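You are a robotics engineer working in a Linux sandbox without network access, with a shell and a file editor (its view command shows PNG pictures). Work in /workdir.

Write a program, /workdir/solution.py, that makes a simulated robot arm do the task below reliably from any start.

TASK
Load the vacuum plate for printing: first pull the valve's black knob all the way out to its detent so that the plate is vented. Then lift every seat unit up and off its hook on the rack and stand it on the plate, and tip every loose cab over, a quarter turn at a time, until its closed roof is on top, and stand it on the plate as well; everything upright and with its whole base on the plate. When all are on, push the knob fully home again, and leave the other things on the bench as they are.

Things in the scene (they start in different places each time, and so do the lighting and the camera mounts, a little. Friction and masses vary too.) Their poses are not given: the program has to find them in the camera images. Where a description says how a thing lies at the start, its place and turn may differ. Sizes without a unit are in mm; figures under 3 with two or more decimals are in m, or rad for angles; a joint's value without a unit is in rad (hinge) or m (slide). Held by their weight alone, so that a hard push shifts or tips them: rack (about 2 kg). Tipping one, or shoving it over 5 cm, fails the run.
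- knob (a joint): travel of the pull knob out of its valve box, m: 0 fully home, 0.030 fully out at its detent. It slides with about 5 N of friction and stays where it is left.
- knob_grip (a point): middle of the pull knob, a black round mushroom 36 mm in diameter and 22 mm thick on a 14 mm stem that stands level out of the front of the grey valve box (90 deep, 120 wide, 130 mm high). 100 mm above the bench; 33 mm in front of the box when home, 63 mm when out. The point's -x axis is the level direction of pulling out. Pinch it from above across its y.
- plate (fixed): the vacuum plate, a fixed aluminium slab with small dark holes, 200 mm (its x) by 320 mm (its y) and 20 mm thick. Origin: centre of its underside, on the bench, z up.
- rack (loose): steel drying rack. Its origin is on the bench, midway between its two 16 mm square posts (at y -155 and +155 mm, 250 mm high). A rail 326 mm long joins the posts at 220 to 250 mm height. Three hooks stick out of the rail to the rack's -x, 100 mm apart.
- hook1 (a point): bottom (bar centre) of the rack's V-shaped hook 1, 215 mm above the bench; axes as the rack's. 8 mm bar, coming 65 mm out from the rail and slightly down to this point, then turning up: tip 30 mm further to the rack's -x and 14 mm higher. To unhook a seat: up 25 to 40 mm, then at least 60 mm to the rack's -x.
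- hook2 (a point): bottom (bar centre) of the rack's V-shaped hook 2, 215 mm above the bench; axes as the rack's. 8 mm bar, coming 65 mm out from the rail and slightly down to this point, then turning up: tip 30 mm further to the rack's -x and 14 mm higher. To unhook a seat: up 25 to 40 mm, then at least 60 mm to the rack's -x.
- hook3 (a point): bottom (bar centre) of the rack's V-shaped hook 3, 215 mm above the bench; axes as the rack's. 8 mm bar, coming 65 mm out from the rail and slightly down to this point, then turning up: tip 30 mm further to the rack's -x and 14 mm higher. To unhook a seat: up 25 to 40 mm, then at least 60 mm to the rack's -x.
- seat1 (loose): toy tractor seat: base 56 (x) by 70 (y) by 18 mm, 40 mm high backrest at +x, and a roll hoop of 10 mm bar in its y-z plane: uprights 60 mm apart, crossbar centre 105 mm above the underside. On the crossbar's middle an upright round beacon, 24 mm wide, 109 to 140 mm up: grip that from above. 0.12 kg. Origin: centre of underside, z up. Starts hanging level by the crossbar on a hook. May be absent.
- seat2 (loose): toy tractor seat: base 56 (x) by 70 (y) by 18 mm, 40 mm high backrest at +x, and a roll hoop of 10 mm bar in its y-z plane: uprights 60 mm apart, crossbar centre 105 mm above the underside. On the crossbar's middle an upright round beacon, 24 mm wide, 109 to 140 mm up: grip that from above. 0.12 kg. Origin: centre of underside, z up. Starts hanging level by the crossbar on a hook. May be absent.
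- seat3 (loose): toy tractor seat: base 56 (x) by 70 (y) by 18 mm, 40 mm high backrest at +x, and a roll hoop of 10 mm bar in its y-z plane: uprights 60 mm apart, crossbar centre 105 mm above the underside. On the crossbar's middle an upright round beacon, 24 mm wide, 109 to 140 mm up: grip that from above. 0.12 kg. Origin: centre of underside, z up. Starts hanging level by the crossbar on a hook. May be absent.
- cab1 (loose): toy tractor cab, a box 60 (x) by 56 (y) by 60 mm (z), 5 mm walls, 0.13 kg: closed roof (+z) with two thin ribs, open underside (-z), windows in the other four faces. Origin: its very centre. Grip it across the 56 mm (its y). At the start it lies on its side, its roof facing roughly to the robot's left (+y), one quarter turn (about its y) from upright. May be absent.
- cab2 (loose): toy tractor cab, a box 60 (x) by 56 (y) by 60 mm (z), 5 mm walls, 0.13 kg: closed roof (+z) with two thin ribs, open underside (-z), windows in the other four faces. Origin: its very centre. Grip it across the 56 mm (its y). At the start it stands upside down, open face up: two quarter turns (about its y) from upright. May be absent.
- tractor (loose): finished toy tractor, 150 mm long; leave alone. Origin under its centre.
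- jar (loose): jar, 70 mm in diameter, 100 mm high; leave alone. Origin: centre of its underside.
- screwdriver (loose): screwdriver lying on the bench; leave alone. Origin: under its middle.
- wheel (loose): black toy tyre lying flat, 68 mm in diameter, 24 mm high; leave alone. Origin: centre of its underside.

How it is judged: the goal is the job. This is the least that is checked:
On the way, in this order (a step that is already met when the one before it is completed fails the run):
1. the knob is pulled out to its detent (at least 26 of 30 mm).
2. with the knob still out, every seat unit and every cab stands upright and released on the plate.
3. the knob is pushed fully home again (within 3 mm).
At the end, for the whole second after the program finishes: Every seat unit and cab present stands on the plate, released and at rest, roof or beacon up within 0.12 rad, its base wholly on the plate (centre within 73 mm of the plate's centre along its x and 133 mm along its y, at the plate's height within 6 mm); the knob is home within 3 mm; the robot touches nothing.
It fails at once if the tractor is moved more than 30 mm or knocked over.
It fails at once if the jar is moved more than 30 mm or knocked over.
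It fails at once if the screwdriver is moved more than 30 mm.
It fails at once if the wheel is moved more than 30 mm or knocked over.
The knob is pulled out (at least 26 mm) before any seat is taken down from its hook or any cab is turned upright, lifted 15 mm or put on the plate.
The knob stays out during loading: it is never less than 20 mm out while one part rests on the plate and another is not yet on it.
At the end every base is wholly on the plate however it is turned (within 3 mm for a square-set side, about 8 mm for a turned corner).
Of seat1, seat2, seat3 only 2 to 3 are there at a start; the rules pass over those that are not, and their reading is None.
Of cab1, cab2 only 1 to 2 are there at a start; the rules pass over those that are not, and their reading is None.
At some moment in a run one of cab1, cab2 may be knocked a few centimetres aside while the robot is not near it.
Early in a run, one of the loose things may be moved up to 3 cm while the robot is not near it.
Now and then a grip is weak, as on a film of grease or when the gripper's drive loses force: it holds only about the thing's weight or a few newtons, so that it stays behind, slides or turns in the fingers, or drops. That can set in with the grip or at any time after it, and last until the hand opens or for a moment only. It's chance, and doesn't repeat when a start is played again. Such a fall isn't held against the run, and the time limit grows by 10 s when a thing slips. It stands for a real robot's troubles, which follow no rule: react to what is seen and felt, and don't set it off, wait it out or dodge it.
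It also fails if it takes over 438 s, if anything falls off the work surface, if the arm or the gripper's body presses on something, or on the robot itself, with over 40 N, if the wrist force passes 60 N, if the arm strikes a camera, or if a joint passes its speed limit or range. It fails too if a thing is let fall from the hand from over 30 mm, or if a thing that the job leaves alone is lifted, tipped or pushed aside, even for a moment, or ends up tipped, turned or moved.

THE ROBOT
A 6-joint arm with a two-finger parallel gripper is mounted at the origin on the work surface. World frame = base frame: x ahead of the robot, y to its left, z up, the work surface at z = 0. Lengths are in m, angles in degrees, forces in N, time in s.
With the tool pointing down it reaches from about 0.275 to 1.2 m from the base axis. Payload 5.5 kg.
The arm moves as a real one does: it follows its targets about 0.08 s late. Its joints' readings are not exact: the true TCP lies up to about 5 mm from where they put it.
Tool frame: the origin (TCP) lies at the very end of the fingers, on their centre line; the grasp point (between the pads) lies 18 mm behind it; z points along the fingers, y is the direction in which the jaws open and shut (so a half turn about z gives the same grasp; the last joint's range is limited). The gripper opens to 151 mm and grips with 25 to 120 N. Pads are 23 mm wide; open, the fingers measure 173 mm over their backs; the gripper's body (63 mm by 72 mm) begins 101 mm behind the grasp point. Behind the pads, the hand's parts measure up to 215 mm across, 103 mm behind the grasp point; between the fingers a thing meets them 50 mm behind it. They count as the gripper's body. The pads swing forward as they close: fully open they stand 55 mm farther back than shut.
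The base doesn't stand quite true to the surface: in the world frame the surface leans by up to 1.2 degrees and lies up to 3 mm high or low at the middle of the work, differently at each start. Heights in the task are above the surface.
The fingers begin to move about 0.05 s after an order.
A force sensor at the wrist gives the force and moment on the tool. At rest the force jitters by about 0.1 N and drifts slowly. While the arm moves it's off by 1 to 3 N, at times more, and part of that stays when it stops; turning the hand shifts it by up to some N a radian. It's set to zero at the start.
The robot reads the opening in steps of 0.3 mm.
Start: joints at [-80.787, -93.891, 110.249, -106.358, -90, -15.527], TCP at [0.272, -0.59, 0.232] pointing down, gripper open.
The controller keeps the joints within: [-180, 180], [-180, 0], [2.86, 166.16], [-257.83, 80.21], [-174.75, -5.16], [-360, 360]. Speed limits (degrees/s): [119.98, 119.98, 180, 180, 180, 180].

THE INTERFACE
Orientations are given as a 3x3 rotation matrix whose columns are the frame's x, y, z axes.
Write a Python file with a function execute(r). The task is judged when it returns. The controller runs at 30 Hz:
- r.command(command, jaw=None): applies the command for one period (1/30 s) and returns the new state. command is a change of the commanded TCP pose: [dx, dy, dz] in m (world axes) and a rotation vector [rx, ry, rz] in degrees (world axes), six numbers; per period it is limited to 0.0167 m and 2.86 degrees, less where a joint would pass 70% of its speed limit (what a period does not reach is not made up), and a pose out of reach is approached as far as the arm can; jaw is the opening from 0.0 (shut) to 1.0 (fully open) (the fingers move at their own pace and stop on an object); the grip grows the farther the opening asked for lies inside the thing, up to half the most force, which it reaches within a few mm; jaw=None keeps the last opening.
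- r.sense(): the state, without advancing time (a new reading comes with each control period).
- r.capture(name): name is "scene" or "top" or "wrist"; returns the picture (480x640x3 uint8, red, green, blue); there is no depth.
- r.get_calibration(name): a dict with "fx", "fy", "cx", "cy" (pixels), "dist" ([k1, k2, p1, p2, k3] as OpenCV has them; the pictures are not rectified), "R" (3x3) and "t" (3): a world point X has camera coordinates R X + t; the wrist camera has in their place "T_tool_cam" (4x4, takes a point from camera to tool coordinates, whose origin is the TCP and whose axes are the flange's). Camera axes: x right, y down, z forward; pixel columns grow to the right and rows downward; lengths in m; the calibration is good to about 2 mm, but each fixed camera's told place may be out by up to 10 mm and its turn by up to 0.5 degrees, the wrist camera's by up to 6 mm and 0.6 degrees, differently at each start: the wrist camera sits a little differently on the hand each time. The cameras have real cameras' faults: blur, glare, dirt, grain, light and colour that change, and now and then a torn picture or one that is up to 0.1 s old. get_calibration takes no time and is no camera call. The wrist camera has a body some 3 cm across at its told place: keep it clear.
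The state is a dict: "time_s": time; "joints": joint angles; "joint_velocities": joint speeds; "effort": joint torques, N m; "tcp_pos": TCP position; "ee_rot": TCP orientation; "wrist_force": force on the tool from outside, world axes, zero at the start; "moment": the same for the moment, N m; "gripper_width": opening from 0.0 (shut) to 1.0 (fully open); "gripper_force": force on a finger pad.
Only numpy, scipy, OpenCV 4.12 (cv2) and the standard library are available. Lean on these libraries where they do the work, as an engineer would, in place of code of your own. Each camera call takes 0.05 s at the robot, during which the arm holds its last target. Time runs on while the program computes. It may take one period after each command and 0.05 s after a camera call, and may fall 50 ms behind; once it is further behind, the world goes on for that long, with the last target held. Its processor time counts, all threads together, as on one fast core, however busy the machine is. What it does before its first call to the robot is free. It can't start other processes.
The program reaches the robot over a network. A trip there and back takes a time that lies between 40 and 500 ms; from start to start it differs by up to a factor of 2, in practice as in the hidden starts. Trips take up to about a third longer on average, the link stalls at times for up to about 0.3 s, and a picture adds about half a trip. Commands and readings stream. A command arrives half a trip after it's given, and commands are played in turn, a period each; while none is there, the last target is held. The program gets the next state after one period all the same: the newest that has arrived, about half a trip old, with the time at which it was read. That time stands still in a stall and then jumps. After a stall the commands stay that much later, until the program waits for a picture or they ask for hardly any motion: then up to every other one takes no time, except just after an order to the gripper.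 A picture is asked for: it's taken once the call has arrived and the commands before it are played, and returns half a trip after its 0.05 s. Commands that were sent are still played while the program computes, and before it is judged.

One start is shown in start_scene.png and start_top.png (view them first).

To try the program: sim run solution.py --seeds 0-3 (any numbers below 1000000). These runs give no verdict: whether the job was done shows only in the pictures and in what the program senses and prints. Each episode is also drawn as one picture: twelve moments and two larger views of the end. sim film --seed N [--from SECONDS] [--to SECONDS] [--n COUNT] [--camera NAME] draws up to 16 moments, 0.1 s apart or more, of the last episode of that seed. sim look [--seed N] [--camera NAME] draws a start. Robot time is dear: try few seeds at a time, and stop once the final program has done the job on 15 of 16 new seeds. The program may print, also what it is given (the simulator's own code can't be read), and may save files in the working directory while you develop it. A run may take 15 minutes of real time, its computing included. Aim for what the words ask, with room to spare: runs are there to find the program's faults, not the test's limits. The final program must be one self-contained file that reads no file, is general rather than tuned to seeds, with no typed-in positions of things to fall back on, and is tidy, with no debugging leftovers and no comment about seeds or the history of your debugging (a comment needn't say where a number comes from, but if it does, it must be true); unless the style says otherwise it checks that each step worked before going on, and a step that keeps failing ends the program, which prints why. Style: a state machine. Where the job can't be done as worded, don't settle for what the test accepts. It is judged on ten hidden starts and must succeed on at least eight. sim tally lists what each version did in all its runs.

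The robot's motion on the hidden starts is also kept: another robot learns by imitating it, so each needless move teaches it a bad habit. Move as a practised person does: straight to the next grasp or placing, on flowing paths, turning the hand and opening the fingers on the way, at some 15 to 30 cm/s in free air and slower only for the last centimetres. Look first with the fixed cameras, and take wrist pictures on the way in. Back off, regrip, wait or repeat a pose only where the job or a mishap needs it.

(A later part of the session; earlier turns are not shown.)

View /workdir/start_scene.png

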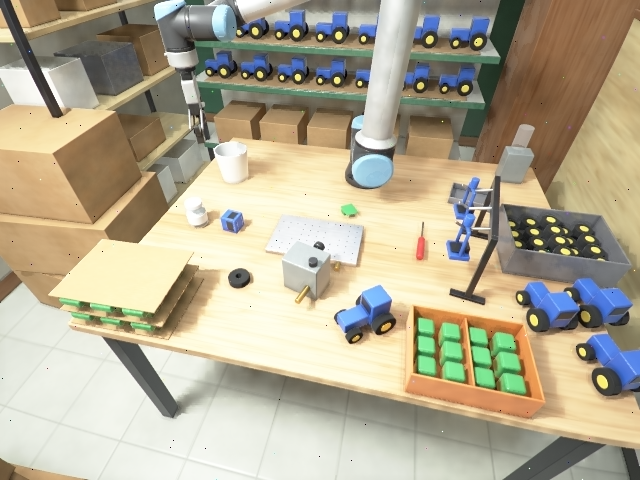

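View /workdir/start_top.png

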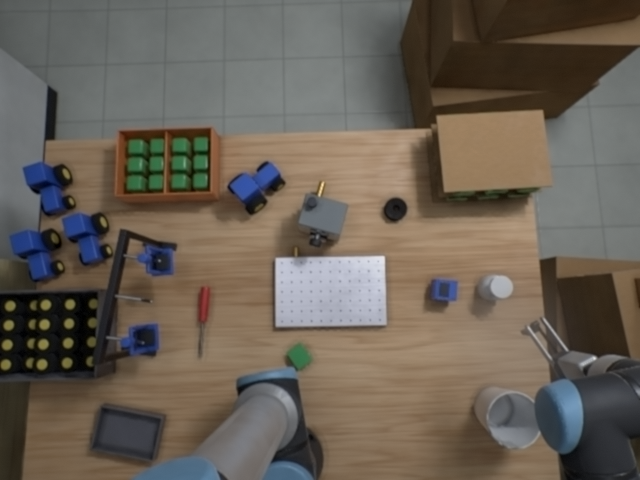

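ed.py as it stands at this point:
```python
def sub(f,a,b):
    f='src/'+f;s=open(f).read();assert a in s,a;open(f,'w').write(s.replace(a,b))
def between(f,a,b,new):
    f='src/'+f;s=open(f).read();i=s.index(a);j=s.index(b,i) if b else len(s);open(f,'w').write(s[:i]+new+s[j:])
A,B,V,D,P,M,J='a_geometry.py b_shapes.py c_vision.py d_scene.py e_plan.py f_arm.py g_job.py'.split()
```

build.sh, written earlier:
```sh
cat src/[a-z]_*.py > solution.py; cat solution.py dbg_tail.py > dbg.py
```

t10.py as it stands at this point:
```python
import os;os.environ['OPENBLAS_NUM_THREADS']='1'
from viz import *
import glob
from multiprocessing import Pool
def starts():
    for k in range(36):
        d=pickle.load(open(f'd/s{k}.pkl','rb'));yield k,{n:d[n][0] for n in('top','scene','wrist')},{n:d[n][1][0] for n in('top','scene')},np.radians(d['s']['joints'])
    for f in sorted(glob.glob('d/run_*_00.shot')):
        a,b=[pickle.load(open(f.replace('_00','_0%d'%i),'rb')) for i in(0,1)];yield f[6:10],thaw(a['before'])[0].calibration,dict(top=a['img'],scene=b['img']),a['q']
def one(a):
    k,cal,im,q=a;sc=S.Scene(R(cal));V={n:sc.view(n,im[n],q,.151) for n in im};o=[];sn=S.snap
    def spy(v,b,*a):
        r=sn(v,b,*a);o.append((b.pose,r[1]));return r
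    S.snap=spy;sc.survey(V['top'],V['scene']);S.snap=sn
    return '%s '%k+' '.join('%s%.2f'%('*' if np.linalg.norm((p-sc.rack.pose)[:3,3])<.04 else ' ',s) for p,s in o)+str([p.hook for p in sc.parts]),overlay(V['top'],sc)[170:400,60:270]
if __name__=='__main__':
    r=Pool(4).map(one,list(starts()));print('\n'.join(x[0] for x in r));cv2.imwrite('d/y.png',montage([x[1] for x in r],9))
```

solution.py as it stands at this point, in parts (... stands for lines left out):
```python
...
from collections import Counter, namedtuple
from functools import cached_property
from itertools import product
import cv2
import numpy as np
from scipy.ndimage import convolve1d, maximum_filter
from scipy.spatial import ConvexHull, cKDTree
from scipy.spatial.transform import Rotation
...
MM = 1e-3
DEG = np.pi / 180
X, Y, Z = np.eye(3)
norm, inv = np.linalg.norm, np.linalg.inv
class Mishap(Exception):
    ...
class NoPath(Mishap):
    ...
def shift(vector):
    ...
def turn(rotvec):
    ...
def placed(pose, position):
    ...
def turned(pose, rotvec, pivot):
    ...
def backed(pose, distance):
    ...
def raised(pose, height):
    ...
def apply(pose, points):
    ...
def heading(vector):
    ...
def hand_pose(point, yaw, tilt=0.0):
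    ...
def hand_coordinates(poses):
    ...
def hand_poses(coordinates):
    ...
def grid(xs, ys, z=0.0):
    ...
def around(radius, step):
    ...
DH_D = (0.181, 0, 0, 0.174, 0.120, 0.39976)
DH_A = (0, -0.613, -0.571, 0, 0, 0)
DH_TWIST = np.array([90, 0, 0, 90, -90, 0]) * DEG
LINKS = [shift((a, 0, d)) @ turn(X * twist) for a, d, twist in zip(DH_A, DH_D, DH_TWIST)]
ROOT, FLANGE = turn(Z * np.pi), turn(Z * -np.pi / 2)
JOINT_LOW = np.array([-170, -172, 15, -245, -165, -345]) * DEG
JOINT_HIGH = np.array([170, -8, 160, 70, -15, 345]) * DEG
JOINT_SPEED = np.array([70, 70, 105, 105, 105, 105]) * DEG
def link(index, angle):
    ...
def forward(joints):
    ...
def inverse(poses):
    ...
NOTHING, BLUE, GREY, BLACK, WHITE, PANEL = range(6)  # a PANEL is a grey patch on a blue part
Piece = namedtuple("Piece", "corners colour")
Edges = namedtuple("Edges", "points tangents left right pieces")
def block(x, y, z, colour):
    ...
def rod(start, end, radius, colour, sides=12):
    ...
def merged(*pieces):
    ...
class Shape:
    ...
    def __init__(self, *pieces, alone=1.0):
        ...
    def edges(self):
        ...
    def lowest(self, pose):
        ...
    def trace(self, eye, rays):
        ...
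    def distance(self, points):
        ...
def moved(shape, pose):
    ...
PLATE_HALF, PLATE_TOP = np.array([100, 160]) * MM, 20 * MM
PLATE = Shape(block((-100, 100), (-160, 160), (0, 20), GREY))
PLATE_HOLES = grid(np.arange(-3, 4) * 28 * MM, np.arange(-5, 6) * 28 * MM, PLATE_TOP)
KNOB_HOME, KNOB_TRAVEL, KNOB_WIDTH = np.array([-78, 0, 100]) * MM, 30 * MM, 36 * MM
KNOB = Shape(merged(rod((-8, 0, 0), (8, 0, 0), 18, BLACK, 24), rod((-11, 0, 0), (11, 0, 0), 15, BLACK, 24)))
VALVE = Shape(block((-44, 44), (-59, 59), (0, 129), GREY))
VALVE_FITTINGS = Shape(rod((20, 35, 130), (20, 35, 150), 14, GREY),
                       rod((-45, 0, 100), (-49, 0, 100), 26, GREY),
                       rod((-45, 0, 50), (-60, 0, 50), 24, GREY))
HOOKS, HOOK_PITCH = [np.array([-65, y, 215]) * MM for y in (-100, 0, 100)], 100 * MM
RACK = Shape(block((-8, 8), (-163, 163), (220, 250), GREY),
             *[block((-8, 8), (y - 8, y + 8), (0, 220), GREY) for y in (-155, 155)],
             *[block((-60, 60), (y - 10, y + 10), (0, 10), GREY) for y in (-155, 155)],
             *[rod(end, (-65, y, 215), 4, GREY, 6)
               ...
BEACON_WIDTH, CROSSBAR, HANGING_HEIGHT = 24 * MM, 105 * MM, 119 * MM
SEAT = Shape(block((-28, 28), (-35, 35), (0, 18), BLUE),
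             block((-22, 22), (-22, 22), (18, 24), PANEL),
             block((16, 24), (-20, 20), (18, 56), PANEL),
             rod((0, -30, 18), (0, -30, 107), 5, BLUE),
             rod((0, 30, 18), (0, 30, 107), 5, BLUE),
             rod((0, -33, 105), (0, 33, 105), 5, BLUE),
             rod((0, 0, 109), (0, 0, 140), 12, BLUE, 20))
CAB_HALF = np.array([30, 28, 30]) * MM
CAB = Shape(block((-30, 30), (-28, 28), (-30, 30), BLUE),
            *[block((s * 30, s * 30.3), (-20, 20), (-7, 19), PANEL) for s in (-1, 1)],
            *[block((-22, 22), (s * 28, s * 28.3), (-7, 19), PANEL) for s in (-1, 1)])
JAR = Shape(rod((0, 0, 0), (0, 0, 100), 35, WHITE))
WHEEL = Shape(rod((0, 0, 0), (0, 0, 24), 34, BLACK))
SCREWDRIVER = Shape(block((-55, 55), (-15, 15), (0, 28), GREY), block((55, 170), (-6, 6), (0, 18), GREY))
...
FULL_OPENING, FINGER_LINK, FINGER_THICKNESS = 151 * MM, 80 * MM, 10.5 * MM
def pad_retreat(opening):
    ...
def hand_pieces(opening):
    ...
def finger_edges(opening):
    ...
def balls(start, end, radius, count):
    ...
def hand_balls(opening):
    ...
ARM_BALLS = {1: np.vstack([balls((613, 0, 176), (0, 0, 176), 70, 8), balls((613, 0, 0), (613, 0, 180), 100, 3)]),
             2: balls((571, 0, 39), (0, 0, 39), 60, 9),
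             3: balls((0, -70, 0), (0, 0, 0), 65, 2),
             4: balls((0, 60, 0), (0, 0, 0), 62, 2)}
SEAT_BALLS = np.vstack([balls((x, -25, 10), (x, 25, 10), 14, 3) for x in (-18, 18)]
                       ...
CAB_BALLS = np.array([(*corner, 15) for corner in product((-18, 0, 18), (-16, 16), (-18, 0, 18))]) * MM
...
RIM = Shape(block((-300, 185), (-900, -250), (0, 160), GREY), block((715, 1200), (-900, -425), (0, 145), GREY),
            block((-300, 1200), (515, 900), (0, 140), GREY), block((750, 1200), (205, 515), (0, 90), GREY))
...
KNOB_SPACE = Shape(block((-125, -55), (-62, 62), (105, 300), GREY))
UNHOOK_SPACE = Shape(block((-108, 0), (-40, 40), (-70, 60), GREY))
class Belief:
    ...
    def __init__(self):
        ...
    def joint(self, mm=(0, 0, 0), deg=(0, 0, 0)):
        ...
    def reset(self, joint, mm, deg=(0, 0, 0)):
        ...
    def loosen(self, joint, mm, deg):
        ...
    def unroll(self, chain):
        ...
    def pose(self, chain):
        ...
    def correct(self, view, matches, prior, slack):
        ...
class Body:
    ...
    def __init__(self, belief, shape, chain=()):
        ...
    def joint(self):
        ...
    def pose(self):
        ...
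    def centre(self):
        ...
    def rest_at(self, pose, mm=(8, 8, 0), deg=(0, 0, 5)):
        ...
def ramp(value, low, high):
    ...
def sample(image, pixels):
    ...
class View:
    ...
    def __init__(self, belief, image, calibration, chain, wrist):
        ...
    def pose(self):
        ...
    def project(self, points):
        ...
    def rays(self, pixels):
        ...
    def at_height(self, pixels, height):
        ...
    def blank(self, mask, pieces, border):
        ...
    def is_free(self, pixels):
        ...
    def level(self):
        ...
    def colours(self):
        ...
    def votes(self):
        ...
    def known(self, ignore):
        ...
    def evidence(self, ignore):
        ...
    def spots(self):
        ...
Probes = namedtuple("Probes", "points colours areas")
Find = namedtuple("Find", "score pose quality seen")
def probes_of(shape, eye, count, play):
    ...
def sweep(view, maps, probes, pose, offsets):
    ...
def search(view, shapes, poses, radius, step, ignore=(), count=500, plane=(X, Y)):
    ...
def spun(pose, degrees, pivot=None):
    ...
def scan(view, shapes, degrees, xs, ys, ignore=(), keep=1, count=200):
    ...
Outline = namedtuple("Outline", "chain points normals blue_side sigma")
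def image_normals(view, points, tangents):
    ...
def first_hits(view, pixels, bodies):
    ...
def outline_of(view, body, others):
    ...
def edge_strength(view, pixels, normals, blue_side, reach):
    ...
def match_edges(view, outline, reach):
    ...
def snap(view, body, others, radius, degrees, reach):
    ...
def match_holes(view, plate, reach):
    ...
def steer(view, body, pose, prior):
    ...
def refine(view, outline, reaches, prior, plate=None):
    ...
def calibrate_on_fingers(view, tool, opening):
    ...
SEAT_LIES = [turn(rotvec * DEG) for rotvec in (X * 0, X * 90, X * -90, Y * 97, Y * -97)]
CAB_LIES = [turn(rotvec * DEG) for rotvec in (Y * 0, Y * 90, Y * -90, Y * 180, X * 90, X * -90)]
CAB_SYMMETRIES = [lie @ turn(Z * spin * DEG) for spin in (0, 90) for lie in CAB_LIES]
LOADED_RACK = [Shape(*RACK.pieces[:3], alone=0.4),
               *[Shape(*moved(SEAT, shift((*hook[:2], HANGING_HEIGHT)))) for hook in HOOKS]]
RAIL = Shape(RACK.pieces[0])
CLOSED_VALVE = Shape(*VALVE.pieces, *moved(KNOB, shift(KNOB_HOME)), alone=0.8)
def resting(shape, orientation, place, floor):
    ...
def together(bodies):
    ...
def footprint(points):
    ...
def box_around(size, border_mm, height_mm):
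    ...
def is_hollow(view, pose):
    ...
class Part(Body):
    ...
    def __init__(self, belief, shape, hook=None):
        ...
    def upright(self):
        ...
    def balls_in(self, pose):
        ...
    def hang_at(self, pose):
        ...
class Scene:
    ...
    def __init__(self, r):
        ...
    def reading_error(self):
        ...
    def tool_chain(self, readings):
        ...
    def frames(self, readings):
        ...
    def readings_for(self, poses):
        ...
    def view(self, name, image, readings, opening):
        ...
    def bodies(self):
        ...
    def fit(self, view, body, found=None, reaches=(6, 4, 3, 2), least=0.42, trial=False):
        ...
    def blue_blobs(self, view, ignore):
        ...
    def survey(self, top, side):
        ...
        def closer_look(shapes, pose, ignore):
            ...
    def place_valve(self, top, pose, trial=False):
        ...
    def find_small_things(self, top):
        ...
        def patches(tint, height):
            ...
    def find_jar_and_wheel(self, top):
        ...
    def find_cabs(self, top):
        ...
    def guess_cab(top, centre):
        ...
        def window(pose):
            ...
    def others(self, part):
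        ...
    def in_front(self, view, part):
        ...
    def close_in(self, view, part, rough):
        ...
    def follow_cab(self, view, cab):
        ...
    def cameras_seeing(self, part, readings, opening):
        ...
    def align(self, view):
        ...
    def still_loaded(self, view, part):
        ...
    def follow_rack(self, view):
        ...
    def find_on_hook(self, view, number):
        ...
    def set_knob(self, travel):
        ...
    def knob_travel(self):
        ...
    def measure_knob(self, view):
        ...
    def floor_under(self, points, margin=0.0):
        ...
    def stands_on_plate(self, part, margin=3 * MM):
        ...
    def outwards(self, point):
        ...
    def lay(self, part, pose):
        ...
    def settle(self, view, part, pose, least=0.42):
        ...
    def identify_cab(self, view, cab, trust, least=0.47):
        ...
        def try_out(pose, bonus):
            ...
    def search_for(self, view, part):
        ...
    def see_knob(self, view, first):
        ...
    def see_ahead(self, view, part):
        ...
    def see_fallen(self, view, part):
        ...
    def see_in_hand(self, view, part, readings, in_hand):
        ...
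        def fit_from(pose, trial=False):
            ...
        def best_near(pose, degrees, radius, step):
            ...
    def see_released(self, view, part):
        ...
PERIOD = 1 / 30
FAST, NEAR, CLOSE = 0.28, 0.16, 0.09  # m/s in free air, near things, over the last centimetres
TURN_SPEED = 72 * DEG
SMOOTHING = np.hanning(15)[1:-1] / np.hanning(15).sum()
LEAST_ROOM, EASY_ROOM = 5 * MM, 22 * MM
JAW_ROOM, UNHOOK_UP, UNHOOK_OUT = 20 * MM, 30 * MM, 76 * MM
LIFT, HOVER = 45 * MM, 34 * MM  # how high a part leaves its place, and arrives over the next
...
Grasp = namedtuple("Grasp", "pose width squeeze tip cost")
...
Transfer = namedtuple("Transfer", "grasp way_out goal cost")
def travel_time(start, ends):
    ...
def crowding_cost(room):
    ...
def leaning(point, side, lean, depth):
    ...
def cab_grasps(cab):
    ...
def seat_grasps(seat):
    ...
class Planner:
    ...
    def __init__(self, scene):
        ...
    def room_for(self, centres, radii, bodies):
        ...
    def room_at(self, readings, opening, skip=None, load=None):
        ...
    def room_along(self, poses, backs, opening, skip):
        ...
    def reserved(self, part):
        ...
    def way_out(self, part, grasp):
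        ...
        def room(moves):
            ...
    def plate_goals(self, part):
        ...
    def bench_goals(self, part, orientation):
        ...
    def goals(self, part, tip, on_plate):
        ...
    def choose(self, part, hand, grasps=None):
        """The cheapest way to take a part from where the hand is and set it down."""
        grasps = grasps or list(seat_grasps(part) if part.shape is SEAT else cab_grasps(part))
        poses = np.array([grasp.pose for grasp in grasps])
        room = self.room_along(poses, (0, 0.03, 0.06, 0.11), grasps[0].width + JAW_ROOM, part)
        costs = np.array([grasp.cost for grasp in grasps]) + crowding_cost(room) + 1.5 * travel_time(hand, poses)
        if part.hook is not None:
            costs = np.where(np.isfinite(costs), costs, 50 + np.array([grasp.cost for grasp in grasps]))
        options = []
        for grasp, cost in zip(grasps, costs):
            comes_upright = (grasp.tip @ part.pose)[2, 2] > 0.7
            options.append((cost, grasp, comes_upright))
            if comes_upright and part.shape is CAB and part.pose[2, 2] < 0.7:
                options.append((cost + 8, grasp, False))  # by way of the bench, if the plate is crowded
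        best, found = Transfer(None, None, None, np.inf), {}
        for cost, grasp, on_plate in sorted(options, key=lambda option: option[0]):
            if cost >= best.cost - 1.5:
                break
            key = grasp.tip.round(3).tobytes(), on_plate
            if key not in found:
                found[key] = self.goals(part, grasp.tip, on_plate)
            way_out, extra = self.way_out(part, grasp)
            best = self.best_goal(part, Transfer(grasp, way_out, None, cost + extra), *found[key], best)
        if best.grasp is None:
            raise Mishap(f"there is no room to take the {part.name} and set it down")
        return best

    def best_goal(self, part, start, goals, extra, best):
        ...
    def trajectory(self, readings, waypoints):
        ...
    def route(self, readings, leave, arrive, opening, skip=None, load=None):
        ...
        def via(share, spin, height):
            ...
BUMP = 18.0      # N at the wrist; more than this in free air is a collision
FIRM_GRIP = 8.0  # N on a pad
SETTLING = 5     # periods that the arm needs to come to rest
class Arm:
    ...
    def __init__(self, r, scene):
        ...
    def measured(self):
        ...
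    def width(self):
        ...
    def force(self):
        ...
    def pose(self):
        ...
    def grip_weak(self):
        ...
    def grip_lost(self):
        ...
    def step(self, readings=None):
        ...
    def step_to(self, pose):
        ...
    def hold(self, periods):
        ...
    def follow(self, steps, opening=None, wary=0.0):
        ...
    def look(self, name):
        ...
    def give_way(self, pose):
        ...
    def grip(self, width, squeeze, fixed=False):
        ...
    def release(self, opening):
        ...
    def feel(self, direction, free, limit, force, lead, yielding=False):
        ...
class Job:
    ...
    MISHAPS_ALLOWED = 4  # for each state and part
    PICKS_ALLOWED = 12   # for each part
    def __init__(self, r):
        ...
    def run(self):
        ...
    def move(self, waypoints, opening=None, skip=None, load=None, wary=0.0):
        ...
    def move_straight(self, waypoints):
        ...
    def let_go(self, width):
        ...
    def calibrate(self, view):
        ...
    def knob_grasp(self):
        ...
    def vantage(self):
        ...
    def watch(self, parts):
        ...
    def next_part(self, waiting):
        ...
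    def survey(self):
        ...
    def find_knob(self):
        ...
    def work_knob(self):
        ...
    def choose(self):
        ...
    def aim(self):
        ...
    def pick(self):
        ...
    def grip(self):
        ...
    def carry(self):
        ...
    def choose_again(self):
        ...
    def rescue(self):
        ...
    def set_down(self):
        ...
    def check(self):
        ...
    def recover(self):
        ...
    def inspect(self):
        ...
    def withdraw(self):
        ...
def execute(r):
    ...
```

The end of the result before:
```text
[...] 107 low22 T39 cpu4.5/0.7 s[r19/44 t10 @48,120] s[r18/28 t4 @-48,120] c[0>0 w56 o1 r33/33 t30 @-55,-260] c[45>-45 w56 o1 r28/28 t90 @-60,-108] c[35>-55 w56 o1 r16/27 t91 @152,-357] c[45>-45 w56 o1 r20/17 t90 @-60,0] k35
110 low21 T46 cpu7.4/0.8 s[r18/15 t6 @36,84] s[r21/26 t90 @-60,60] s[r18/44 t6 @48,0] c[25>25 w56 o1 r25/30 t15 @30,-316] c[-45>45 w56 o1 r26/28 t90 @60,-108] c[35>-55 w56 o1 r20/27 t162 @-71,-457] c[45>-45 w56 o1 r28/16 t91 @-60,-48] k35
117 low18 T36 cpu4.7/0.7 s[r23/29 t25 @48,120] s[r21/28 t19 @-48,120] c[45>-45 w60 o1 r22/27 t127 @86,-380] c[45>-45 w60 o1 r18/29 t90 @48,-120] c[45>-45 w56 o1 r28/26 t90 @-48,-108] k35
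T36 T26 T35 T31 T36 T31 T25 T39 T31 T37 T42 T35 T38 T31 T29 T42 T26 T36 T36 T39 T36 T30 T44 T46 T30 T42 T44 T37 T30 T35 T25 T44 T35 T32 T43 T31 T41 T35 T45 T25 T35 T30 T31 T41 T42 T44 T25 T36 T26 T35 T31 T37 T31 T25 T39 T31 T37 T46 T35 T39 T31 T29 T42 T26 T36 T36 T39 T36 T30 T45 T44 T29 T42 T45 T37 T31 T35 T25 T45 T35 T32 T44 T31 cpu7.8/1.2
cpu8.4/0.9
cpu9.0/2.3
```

```bash
cd /workdir && python3 - <<'E'
from ed import *
sub(P,"            best = self.best_goal(part, Transfer(grasp, way_out, None, cost + extra), *found[key], best)","            if len(found[key][0]):\n                best = self.best_goal(part, Transfer(grasp, way_out, None, cost + extra), *found[key], best)")
E
sh build.sh; cat cap.py; ls d/s*.pkl | wc -l
```

```text
import pickle, os, hashlib
def execute(r):
    out={'s':r.sense()}
    for n in ("scene","top","wrist"): out[n]=(r.get_calibration(n),[r.capture(n)])
    pickle.dump(out,open('/workdir/d/new_%s.pkl'%hashlib.md5(out['top'][0]['t'].tobytes()).hexdigest()[:6],'wb'))
36
```

```bash
cd /workdir && sim run cap.py --seeds 200-229 2>&1 | tail -1; i=36; for f in d/new_*.pkl; do mv $f d/s$i.pkl; i=$((i+1)); done; echo $i; sed -i 's/for k in range(36):/for k in range(36,66):/; s/\[170:400,60:270\]/[120:380,60:560]/; s/in r\],9)/in r[:15]],3));cv2.imwrite("d\/z.png",montage([x[1] for x in r[15:30]],3)/' t10.py; timeout 600 python3 t10.py | head -30 | tr '\n' '|'; timeout 900 python3 -u t2.py "list(range(36,66))+list(range(136,166))" > d/t2.txt; wc -l d/t2.txt; grep "FAIL\|AGAIN\|w60\|\[0>0 w56\|o3\| r[0-9]/\|/[0-9] t\| k[0-9]$\| k-" d/t2.txt | sed 's/0>0 w24 o2 //g'
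```

View /workdir/d/y.png

View /workdir/d/z.png

```text
30 run
66
19 d/t2.txt
37 low22 T35 cpu5.6/1.2 s[r23/26 t29 @48,12] s[r22/30 t29 @-48,84] AGAIN s[r19/30 t29 @-48,0] c[-45>45 w56 o1 r28/28 t150 @60,-249] c[-45>45 w56 o1 r24/20 t91 @-60,-108] k35
43 low16 T44 cpu5.3/0.6 s[r19/44 t17 @48,120] s[r22/28 t23 @-48,120] s[r22/44 t17 @-48,36] c[-45>45 w56 o1 r5/28 t93 @-60,-108] c[45>-45 w56 o1 r27/28 t127 @58,-405] c[35>-55 w56 o1 r24/19 t118 @60,-12] k35
45 low22 T31 cpu5.4/0.6 s[r19/28 t37 @-48,60] s[r18/9 t37 @48,36] s[r19/44 t37 @-48,-24] c[45>-45 w56 o1 r28/28 t91 @60,-108] k35
multiprocessing.pool.RemoteTraceback: 
"""
Traceback (most recent call last):
  File "/workdir/t10.py", line 14, in one
    S.snap=spy;sc.survey(V['top'],V['scene']);S.snap=sn
               ~~~~~~~~~^^^^^^^^^^^^^^^^^^^^^
  File "/workdir/solution.py", line 972, in survey
    raise Mishap(f"only {counts['seat']} seats and {counts['cab']} cabs show")
solution.Mishap: only 0 seats and 2 cabs show
"""

The above exception was the direct cause of the following exception:

Traceback (most recent call last):
  File "/workdir/t10.py", line 17, in <module>
    r=Pool(4).map(one,list(starts()));print('\n'.join(x[0] for x in r));cv2.imwrite('d/y.png',montage([x[1] for x in r[:15]],3));cv2.imwrite("d/z.png",montage([x[1] for x in r[15:30]],3))
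solution.Mishap: only 0 seats and 2 cabs show
multiprocessing.pool.RemoteTraceback: 
"""
Traceback (most recent call last):
  File "/workdir/t2.py", line 16, in one
    d=load(k);name=k;k=k if isinstance(k,int) else 0;J=S.Job(Fake(d));J.survey();J.watch=lambda p:True;sc,arm,pl=J.scene,J.arm,J.planner;out=[];T=[0];low=[];cpu=[]
                                                                      ~~~~~~~~^^
  File "/workdir/solution.py", line 1865, in survey
    self.scene.survey(top, side)
    ~~~~~~~~~~~~~~~~~^^^^^^^^^^^
  File "/workdir/solution.py", line 972, in survey
    raise Mishap(f"only {counts['seat']} seats and {counts['cab']} cabs show")
solution.Mishap: only 0 seats and 2 cabs show
"""

The above exception was the direct cause of the following exception:

Traceback (most recent call last):
  File "/workdir/t2.py", line 53, in <module>
    for l in Pool(4).imap(one,eval(sys.argv[1])):print(l)
             ~~~~~~~~~~~~^^^^^^^^^^^^^^^^^^^^^^^
solution.Mishap: only 0 seats and 2 cabs show
```

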